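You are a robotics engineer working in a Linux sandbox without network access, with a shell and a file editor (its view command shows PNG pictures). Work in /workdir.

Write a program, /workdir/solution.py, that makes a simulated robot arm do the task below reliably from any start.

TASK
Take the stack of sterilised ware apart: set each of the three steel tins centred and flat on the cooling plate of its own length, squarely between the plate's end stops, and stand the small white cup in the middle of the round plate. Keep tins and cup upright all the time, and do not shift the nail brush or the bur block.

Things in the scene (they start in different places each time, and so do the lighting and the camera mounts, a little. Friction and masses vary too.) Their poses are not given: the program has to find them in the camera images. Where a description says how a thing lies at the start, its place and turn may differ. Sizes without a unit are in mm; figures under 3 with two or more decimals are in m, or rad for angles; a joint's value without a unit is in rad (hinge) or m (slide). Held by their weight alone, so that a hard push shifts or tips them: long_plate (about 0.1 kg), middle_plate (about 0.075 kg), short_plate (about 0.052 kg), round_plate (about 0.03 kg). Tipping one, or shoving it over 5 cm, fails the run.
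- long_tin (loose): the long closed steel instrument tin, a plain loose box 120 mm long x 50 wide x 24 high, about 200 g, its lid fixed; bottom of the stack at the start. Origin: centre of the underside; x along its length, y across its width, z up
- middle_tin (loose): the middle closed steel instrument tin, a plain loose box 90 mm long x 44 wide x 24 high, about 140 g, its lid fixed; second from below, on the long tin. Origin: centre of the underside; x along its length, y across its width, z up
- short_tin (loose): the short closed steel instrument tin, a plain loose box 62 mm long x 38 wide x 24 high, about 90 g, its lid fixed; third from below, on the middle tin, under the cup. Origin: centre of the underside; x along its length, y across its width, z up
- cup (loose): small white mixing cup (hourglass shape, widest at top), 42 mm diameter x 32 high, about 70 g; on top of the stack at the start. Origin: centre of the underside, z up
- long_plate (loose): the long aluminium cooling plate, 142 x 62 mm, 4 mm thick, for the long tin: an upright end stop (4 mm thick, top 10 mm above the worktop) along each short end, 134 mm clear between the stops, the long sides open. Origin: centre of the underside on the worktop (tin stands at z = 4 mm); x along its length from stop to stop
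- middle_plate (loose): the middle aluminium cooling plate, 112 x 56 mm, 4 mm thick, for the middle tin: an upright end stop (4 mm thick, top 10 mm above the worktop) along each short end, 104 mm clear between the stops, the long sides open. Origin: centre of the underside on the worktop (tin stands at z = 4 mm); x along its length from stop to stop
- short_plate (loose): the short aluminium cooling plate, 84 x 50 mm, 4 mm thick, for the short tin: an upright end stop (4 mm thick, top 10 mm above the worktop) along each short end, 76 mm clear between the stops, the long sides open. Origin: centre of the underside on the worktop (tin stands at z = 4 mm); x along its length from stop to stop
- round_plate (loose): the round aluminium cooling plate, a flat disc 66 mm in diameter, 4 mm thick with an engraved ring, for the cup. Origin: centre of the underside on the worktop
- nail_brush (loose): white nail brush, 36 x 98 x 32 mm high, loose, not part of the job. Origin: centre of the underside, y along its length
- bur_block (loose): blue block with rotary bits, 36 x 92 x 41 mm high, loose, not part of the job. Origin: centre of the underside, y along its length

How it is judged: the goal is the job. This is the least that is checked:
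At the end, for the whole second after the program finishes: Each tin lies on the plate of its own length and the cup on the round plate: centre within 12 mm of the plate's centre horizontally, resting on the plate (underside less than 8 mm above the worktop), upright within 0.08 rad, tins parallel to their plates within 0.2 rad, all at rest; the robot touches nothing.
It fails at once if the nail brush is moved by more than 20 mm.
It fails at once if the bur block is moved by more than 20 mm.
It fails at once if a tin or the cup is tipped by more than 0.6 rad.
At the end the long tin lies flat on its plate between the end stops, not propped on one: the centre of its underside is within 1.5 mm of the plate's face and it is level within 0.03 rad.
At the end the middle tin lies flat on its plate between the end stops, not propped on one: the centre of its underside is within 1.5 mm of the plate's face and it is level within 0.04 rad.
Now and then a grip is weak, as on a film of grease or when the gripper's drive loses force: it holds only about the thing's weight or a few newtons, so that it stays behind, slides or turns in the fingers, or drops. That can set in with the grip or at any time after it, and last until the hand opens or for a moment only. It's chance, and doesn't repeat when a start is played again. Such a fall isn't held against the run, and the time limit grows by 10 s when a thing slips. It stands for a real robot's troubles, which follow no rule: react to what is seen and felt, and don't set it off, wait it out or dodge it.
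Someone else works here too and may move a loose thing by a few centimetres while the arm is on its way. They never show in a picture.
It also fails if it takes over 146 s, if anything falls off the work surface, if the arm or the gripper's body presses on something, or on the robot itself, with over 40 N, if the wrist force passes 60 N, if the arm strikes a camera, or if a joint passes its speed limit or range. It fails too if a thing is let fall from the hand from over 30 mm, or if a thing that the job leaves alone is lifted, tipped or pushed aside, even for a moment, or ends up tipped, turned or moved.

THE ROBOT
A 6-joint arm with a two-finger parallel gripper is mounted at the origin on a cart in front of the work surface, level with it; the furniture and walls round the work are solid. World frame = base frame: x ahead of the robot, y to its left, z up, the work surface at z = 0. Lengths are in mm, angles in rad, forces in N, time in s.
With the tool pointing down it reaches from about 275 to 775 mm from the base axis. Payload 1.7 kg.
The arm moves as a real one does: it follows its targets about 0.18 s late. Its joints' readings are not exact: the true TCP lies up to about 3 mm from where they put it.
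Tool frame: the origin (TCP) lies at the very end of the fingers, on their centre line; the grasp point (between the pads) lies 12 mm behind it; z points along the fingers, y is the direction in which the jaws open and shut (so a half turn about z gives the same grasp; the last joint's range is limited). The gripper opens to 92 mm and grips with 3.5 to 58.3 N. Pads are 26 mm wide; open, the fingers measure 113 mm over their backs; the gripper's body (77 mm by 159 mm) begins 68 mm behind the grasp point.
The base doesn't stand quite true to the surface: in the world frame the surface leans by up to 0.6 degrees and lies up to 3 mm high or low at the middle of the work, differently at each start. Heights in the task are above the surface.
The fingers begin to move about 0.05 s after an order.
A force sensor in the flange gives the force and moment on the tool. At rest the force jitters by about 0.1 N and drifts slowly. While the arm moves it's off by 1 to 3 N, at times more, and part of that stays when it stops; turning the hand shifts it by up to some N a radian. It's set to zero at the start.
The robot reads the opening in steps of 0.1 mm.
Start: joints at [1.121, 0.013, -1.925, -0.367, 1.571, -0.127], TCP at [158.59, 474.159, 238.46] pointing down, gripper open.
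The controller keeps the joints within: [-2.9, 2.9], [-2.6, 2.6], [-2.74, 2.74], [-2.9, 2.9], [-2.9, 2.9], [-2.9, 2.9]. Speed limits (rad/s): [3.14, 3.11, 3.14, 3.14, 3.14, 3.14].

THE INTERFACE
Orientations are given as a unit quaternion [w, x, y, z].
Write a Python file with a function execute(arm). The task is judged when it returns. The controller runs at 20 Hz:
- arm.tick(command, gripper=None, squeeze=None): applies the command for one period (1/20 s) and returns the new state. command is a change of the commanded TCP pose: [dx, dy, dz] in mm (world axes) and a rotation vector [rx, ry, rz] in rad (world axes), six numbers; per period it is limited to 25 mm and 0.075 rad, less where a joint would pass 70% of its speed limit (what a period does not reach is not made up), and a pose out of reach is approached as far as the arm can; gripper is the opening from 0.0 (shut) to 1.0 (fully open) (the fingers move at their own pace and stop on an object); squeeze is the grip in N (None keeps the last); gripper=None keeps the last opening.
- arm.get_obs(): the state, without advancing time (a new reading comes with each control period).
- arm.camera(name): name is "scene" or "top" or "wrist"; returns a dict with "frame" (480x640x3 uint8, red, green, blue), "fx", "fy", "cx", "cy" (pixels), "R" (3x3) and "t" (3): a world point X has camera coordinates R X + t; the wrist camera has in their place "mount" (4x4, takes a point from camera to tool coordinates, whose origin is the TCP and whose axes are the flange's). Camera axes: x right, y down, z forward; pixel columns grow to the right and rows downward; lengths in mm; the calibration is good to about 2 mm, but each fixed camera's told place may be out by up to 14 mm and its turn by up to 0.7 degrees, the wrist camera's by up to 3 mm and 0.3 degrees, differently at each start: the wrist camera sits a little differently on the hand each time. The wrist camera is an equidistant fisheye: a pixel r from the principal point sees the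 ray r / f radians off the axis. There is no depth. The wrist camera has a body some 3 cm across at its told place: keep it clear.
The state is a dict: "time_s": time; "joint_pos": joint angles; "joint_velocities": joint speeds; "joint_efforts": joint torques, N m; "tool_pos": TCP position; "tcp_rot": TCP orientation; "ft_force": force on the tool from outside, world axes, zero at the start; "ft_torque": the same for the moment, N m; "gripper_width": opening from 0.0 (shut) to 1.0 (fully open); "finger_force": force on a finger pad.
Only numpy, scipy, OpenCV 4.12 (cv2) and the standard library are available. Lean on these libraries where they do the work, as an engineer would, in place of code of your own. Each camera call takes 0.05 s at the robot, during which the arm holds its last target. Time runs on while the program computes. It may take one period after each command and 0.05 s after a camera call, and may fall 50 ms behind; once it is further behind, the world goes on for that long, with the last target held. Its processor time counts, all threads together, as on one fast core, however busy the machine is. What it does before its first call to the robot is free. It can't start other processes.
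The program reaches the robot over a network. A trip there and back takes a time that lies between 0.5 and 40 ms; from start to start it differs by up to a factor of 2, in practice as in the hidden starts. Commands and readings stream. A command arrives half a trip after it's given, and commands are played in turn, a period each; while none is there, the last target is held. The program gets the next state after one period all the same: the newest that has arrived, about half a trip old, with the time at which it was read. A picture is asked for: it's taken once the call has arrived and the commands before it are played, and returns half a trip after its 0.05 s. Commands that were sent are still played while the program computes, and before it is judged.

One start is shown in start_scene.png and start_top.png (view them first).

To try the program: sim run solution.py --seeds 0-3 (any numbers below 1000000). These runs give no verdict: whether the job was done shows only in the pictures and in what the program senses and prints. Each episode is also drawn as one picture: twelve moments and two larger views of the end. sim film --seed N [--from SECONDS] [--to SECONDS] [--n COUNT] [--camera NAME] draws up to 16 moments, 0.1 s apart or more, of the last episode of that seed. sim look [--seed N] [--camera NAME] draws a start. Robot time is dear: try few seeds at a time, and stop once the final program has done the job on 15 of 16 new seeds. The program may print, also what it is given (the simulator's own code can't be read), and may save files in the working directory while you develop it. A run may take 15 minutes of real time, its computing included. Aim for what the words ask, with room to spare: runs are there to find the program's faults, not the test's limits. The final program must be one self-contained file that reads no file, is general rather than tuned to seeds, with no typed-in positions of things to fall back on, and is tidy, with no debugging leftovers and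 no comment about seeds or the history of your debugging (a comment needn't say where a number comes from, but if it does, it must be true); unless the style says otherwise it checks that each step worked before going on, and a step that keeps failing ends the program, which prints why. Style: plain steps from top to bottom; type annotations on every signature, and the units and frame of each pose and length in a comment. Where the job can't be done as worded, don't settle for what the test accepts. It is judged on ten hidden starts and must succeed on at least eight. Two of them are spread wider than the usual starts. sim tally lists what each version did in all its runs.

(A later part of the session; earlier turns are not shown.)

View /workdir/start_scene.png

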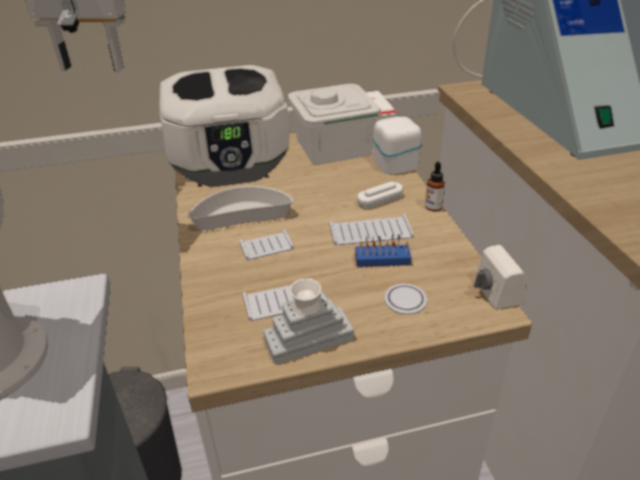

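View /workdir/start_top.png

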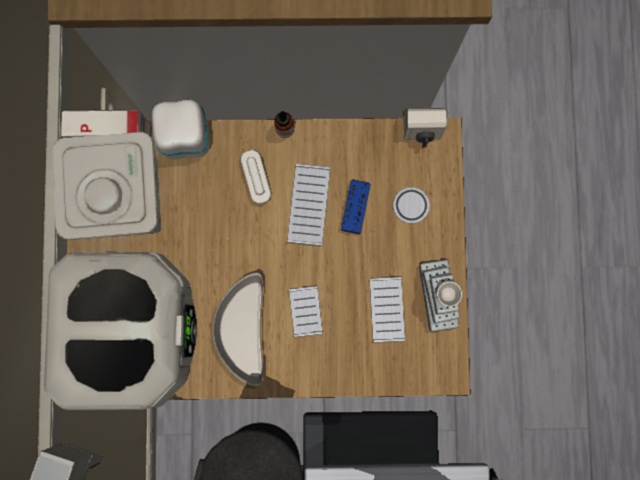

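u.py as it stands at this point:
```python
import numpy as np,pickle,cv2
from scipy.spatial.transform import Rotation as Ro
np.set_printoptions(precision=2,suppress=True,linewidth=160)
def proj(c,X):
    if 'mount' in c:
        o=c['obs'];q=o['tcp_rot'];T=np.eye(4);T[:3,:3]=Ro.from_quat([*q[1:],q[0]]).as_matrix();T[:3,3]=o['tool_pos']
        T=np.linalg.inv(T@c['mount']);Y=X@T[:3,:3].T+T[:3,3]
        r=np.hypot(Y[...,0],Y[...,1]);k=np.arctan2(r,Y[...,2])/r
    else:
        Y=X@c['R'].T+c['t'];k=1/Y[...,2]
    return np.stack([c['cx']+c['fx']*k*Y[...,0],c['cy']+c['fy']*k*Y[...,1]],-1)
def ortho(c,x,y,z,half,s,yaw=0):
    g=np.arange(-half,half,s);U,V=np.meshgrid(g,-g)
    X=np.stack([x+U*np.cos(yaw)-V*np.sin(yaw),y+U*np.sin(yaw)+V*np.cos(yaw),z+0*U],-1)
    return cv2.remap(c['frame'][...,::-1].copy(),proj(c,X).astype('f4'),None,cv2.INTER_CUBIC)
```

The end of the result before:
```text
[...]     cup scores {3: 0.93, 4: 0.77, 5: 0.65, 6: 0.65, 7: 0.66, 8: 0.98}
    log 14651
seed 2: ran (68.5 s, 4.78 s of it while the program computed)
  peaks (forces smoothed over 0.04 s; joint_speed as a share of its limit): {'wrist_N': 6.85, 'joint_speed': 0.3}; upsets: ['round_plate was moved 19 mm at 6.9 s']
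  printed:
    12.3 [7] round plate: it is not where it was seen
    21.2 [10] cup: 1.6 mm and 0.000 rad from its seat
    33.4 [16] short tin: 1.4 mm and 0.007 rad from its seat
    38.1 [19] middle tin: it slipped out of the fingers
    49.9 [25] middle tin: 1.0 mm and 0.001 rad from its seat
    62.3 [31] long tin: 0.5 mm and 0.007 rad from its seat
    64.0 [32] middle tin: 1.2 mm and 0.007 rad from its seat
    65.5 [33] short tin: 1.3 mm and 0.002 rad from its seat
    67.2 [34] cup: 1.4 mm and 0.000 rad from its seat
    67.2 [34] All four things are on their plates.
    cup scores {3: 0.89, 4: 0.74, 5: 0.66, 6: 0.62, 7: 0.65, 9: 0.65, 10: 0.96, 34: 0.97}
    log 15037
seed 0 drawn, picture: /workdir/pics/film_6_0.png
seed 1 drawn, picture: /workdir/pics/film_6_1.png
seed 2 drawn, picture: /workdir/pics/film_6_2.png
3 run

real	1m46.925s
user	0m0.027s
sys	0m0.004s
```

```bash
cd /workdir; cat > sh.py <<'E'
import sys,pickle,cv2,numpy as np
S,L,T=pickle.load(open(f'd/r{sys.argv[1]}.pkl','rb'))
I=[]
for k in map(int,sys.argv[2:]):
    i=S[k]['frame'][...,::-1].copy();cv2.putText(i,f"{k} t{S[k]['obs']['time_s']:.1f} {S[k]['obs']['tool_pos'].round()}",(5,470),0,.7,(0,255,255),2);I.append(i)
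while len(I)%3:I.append(0*I[0])
cv2.imwrite('m.png',np.vstack([np.hstack(I[k:k+3]) for k in range(0,len(I),3)]))
E
python3 sh.py 14651 14 15 19 31 36 41 42 43 44
```

View /workdir/m.png

View /workdir/pics/film_6_2.png

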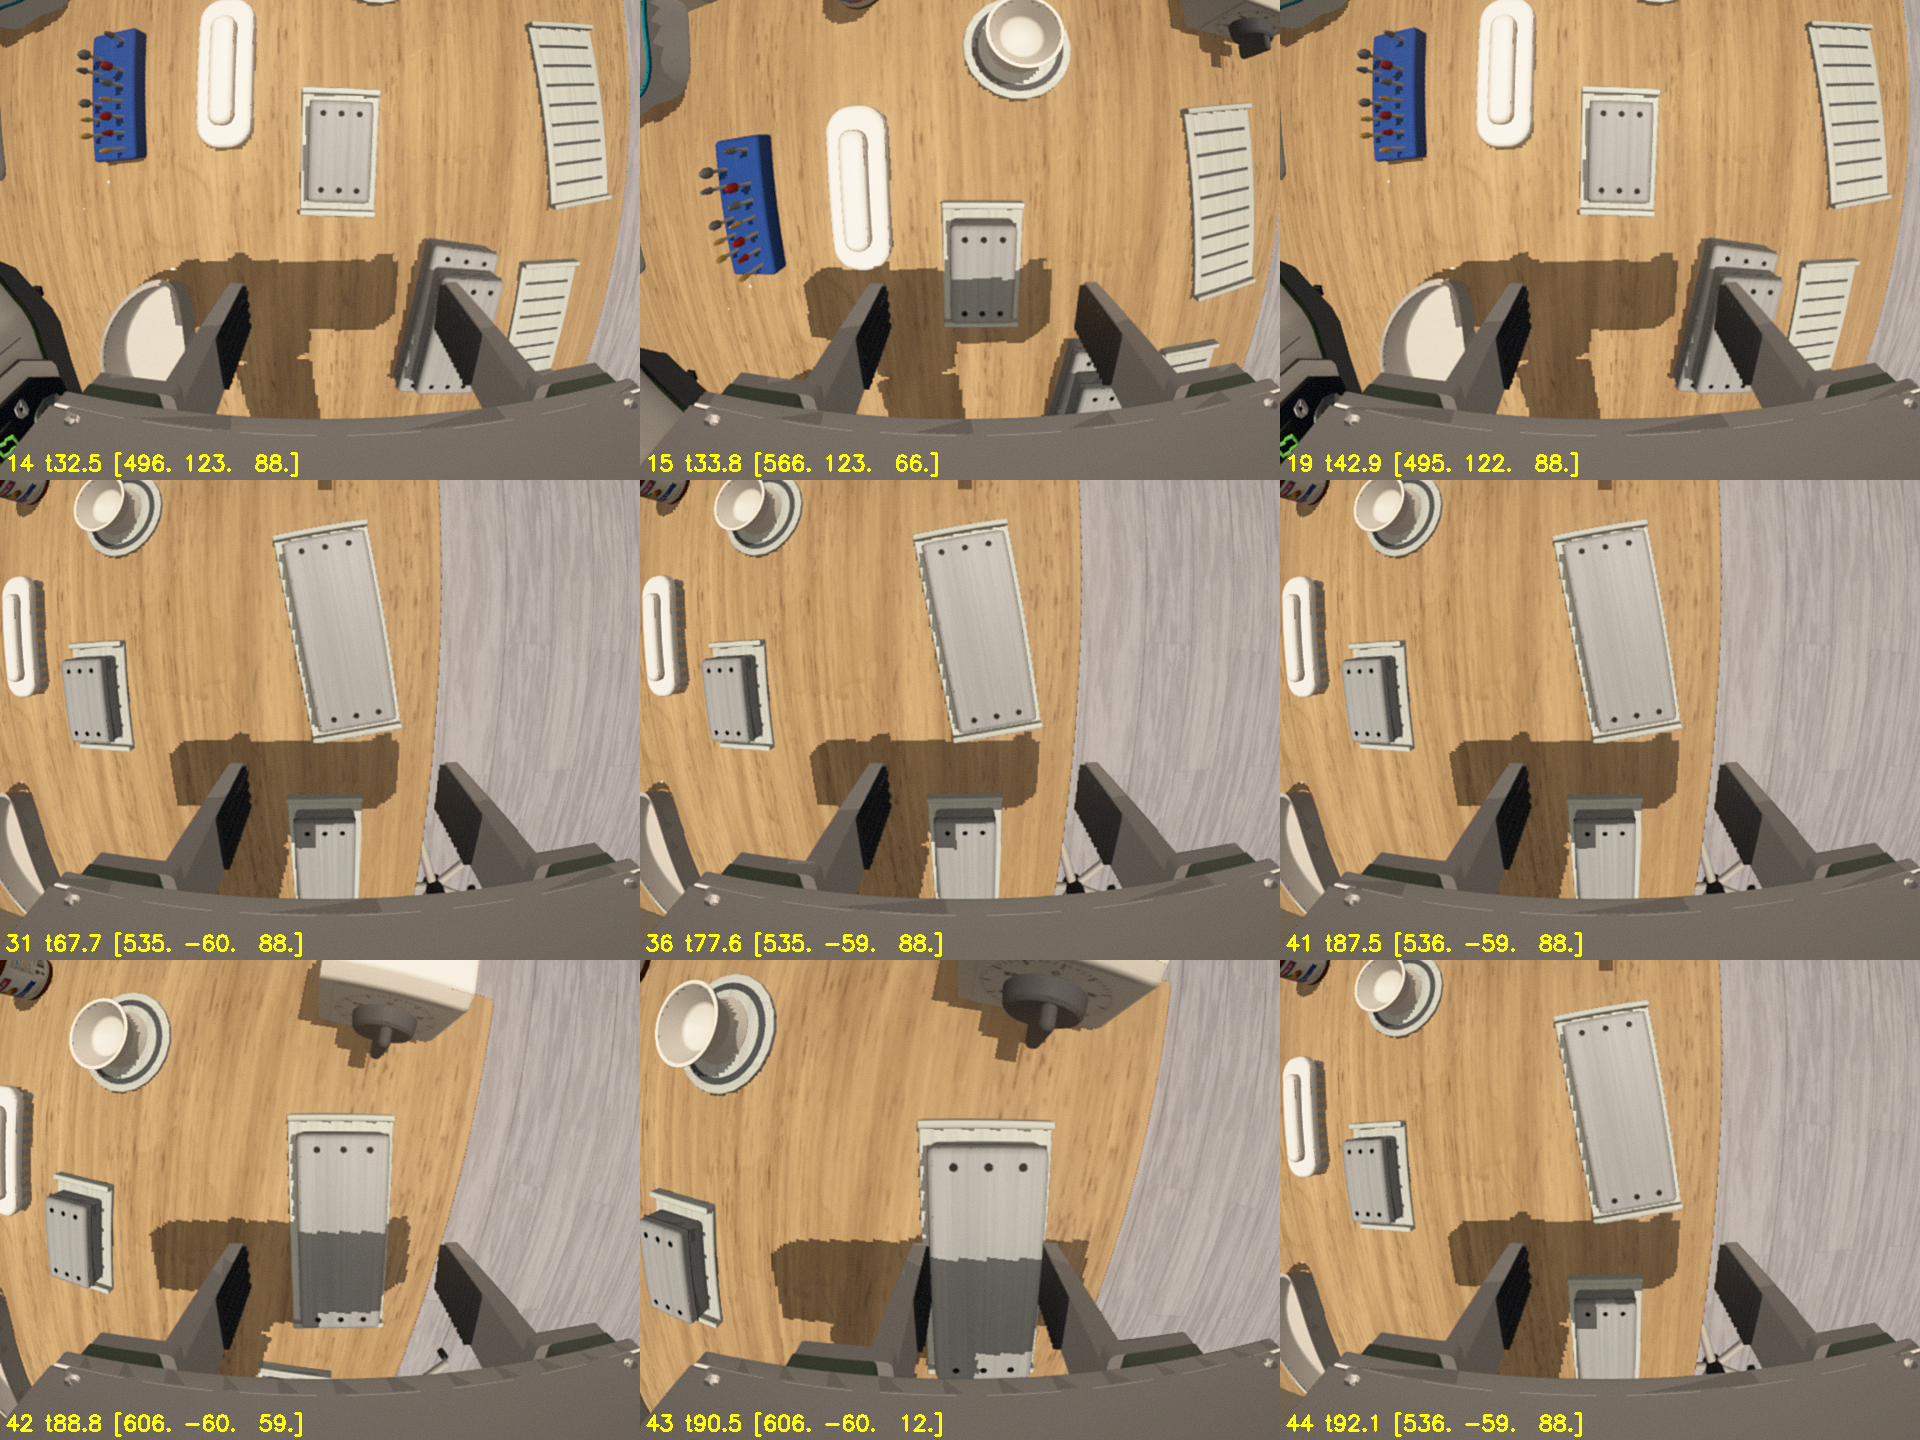

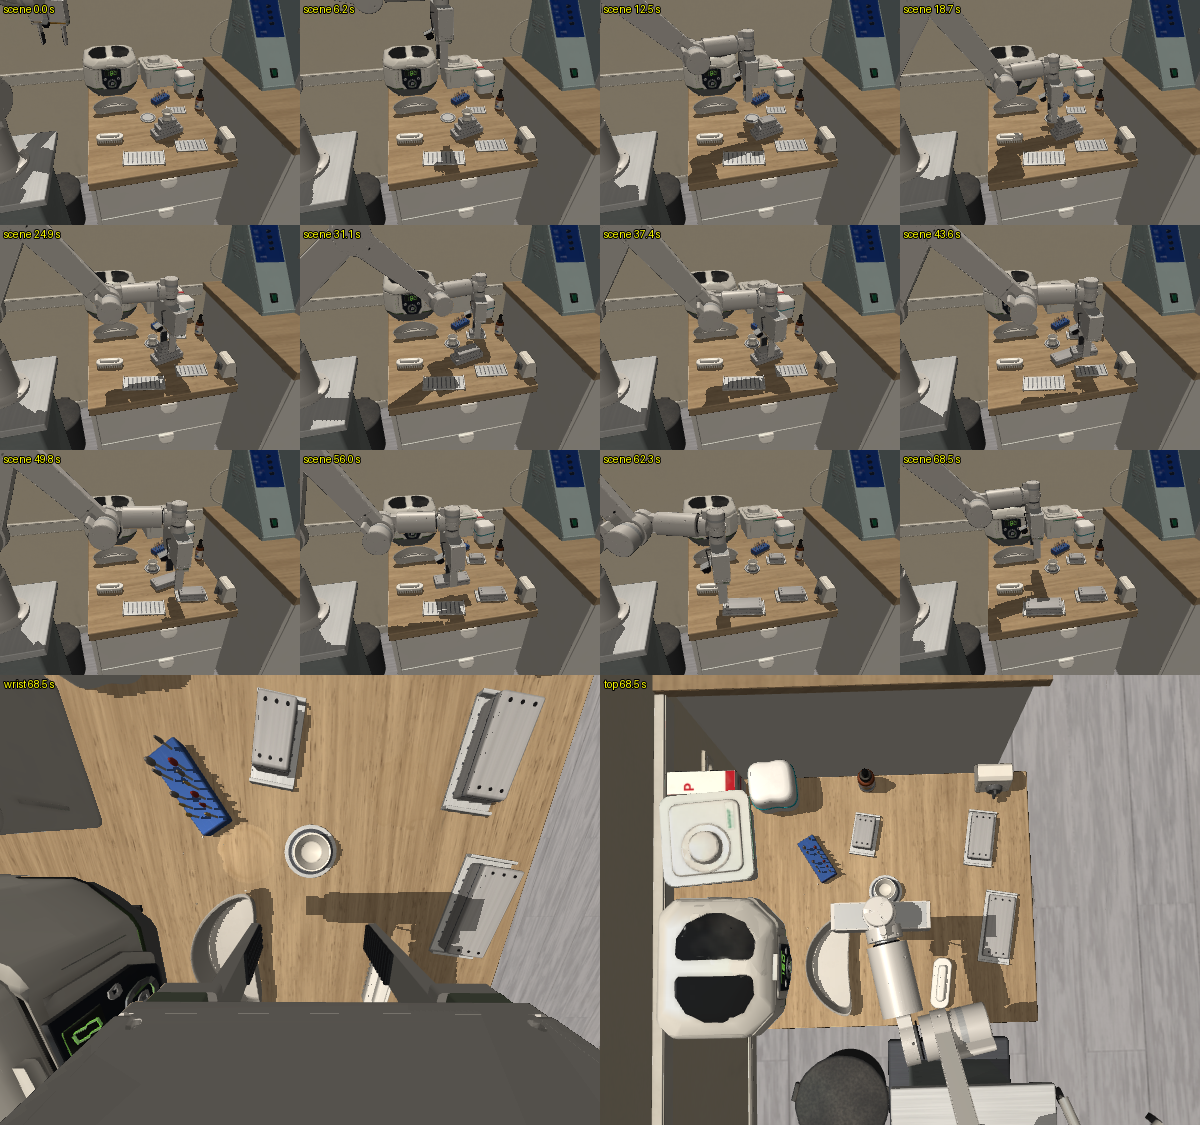

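```bash
cd /workdir; python3 sh.py 15037 1 7 8 17 18 19 20 28 31; python3 - <<'E'
from u import *
for k in (14620,14651,15037):
    S,L,T=pickle.load(open(f'd/r{k}.pkl','rb'));print(S[1]['mount'],S[1]['fx'])
for k,a,b in ((15037,36.9,38.6),(14651,89.9,91.3)):
  S,L,T=pickle.load(open(f'd/r{k}.pkl','rb'))
  for o in L:
    if a<o['time_s']<b:print(round(o['time_s'],2),o['tool_pos'],round(o['gripper_width']*92,1),round(o['finger_force'],1),o['ft_force'])
E
```

View /workdir/m.png

```text
[[   0.     -0.96   -0.28   81.05]
 [   1.      0.      0.    -10.27]
 [   0.     -0.28    0.96 -161.18]
 [   0.      0.      0.      1.  ]] 371.64829954431775
[[   0.     -0.96   -0.28   81.05]
 [   1.      0.      0.    -10.28]
 [   0.     -0.28    0.96 -161.18]
 [   0.      0.      0.      1.  ]] 371.64829954431775
[[   0.     -0.96   -0.28   81.05]
 [   1.      0.      0.    -10.28]
 [   0.     -0.28    0.96 -161.17]
 [   0.      0.      0.      1.  ]] 371.64829954431775
36.94 [566.51  54.92  38.46] 60.0 0.0 [-1.13 -0.58 -0.3 ]
36.99 [566.02  54.92  35.03] 60.0 0.0 [-0.69 -0.14 -0.19]
37.04 [565.72  54.92  32.63] 60.0 0.0 [-0.67 -0.38  0.18]
37.09 [565.65  54.93  31.3 ] 60.0 0.0 [-0.28 -0.79 -0.1 ]
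37.14 [565.79  54.93  30.86] 60.0 0.0 [-0.61 -0.29 -0.21]
37.19 [566.03  54.93  30.92] 60.0 0.0 [-0.66 -1.09  0.15]
37.24 [566.22  54.93  31.09] 60.0 0.0 [-0.84 -0.46  0.11]
37.29 [566.32  54.92  31.18] 60.0 0.0 [-0.75 -0.59  0.23]
37.34 [566.37  54.92  31.23] 57.0 0.0 [-0.69 -0.12  0.14]
37.39 [566.4   54.92  31.25] 47.3 0.0 [-0.84 -0.11  0.29]
37.44 [566.4   54.97  31.25] 43.9 30.0 [-0.92 -0.53  0.49]
37.49 [566.39  54.97  31.25] 43.9 30.0 [-0.72 -0.53  0.4 ]
37.54 [566.42  54.97  31.25] 43.9 30.0 [-1.77 -0.26  2.58]
37.66 [566.35  55.07  31.03] 44.0 5.0 [-0.59 -0.85  1.09]
37.71 [566.29  55.16  30.92] 44.0 4.5 [-0.57 -0.72  0.72]
37.76 [566.21  55.24  30.86] 44.0 4.4 [-0.45 -0.82  0.53]
37.81 [565.88  55.3   30.69] 44.0 4.4 [-0.13 -0.55  0.08]
37.86 [564.82  55.37  31.03] 44.0 4.4 [-0.59 -1.49 -0.51]
37.91 [564.03  55.39  33.44] 44.0 4.4 [-1.74 -0.76 -0.33]
37.96 [564.05  55.41  38.24] 44.0 4.4 [-1.04 -0.63  1.  ]
38.01 [564.37  55.44  44.36] 43.9 4.4 [-0.35 -1.18  0.8 ]
38.06 [564.68  55.48  50.65] 26.7 0.0 [-0.5  -0.58  0.71]
38.11 [564.99  55.49  56.27] 9.3 0.0 [-0.97 -1.74 -0.02]
38.16 [565.5   55.48  60.73] 9.6 0.0 [-0.8  -0.21  0.  ]
38.21 [565.96  55.48  63.61] 19.2 0.0 [-1.02 -0.44  0.19]
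38.26 [565.91  55.48  65.06] 31.3 0.0 [-1.26 -1.52 -0.26]
38.31 [565.57  55.48  66.42] 44.1 0.0 [-1.53 -1.05 -0.35]
38.36 [563.63  55.5   67.83] 57.4 0.0 [ 0.   -0.46  0.52]
38.41 [559.53  55.56  69.55] 70.7 0.0 [-0.43 -1.53 -0.52]
38.46 [553.86  55.64  72.11] 83.2 0.0 [ 0.2  -1.46 -1.62]
38.51 [547.26  55.73  75.72] 88.9 0.0 [-0.76 -0.68 -1.9 ]
38.56 [540.07  55.83  80.17] 90.9 0.0 [-0.48 -0.2  -0.57]
89.92 [605.73 -59.56  14.6 ] 65.9 0.0 [-3.19  0.3  -0.14]
89.97 [605.61 -59.53  13.06] 65.9 0.0 [-2.98 -0.15 -0.19]
90.02 [605.6  -59.53  12.24] 65.9 0.0 [-2.91  0.09 -0.18]
90.07 [605.69 -59.55  11.97] 65.9 0.0 [-3.43 -0.11 -0.04]
90.12 [605.82 -59.58  11.98] 65.9 0.0 [-3.36 -0.48 -0.12]
90.17 [605.93 -59.6   12.07] 65.9 0.0 [-3.15  0.03 -0.38]
90.22 [605.99 -59.61  12.12] 61.7 0.0 [-3.36 -0.07 -0.12]
90.27 [606.02 -59.62  12.16] 51.4 0.9 [-3.3   0.54 -0.56]
90.32 [606.05 -59.68  12.17] 49.9 30.0 [-3.91 -0.43  1.48]
90.37 [606.08 -59.68  12.16] 49.9 30.0 [-4.12 -0.02  2.27]
90.42 [606.1  -59.69  12.17] 49.9 30.0 [-4.15 -0.07  2.83]
90.53 [606.02 -59.69  11.95] 50.1 5.2 [-2.85 -0.41  0.56]
90.58 [605.97 -59.68  11.82] 50.1 4.6 [-3.13 -0.69  0.45]
90.63 [605.96 -59.68  11.82] 50.1 4.6 [-3.05 -0.66  0.25]
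90.68 [605.79 -59.63  11.76] 50.1 4.6 [-2.51 -0.5  -0.26]
90.73 [605.06 -59.49  12.33] 50.1 4.6 [-3.31 -0.19 -1.38]
90.78 [604.67 -59.41  15.11] 50.1 4.6 [-3.    0.78 -0.54]
90.83 [604.81 -59.41  20.25] 49.9 4.6 [-3.34  0.41 -0.82]
90.88 [605.26 -59.56  27.06] 49.0 1.4 [-2.   -1.12 -1.31]
90.93 [605.93 -59.57  34.82] 22.8 0.0 [-4.04 -0.75 -0.41]
90.98 [606.36 -59.65  42.42] 7.9 0.0 [-3.4   0.84  0.24]
91.03 [606.52 -59.68  49.11] 11.1 0.0 [-4.09  0.35  0.12]
91.08 [606.7  -59.73  54.26] 21.3 0.0 [-3.8   0.53 -0.08]
91.13 [606.84 -59.76  57.73] 33.5 0.0 [-3.29  0.26  0.65]
91.18 [605.95 -59.57  59.65] 46.5 0.0 [-2.65  0.34  0.35]
91.23 [603.12 -59.    60.48] 59.8 0.0 [-3.34  0.15 -0.62]
91.28 [598.18 -57.99  61.02] 73.0 0.0 [-3.18 -0.16  0.68]
```

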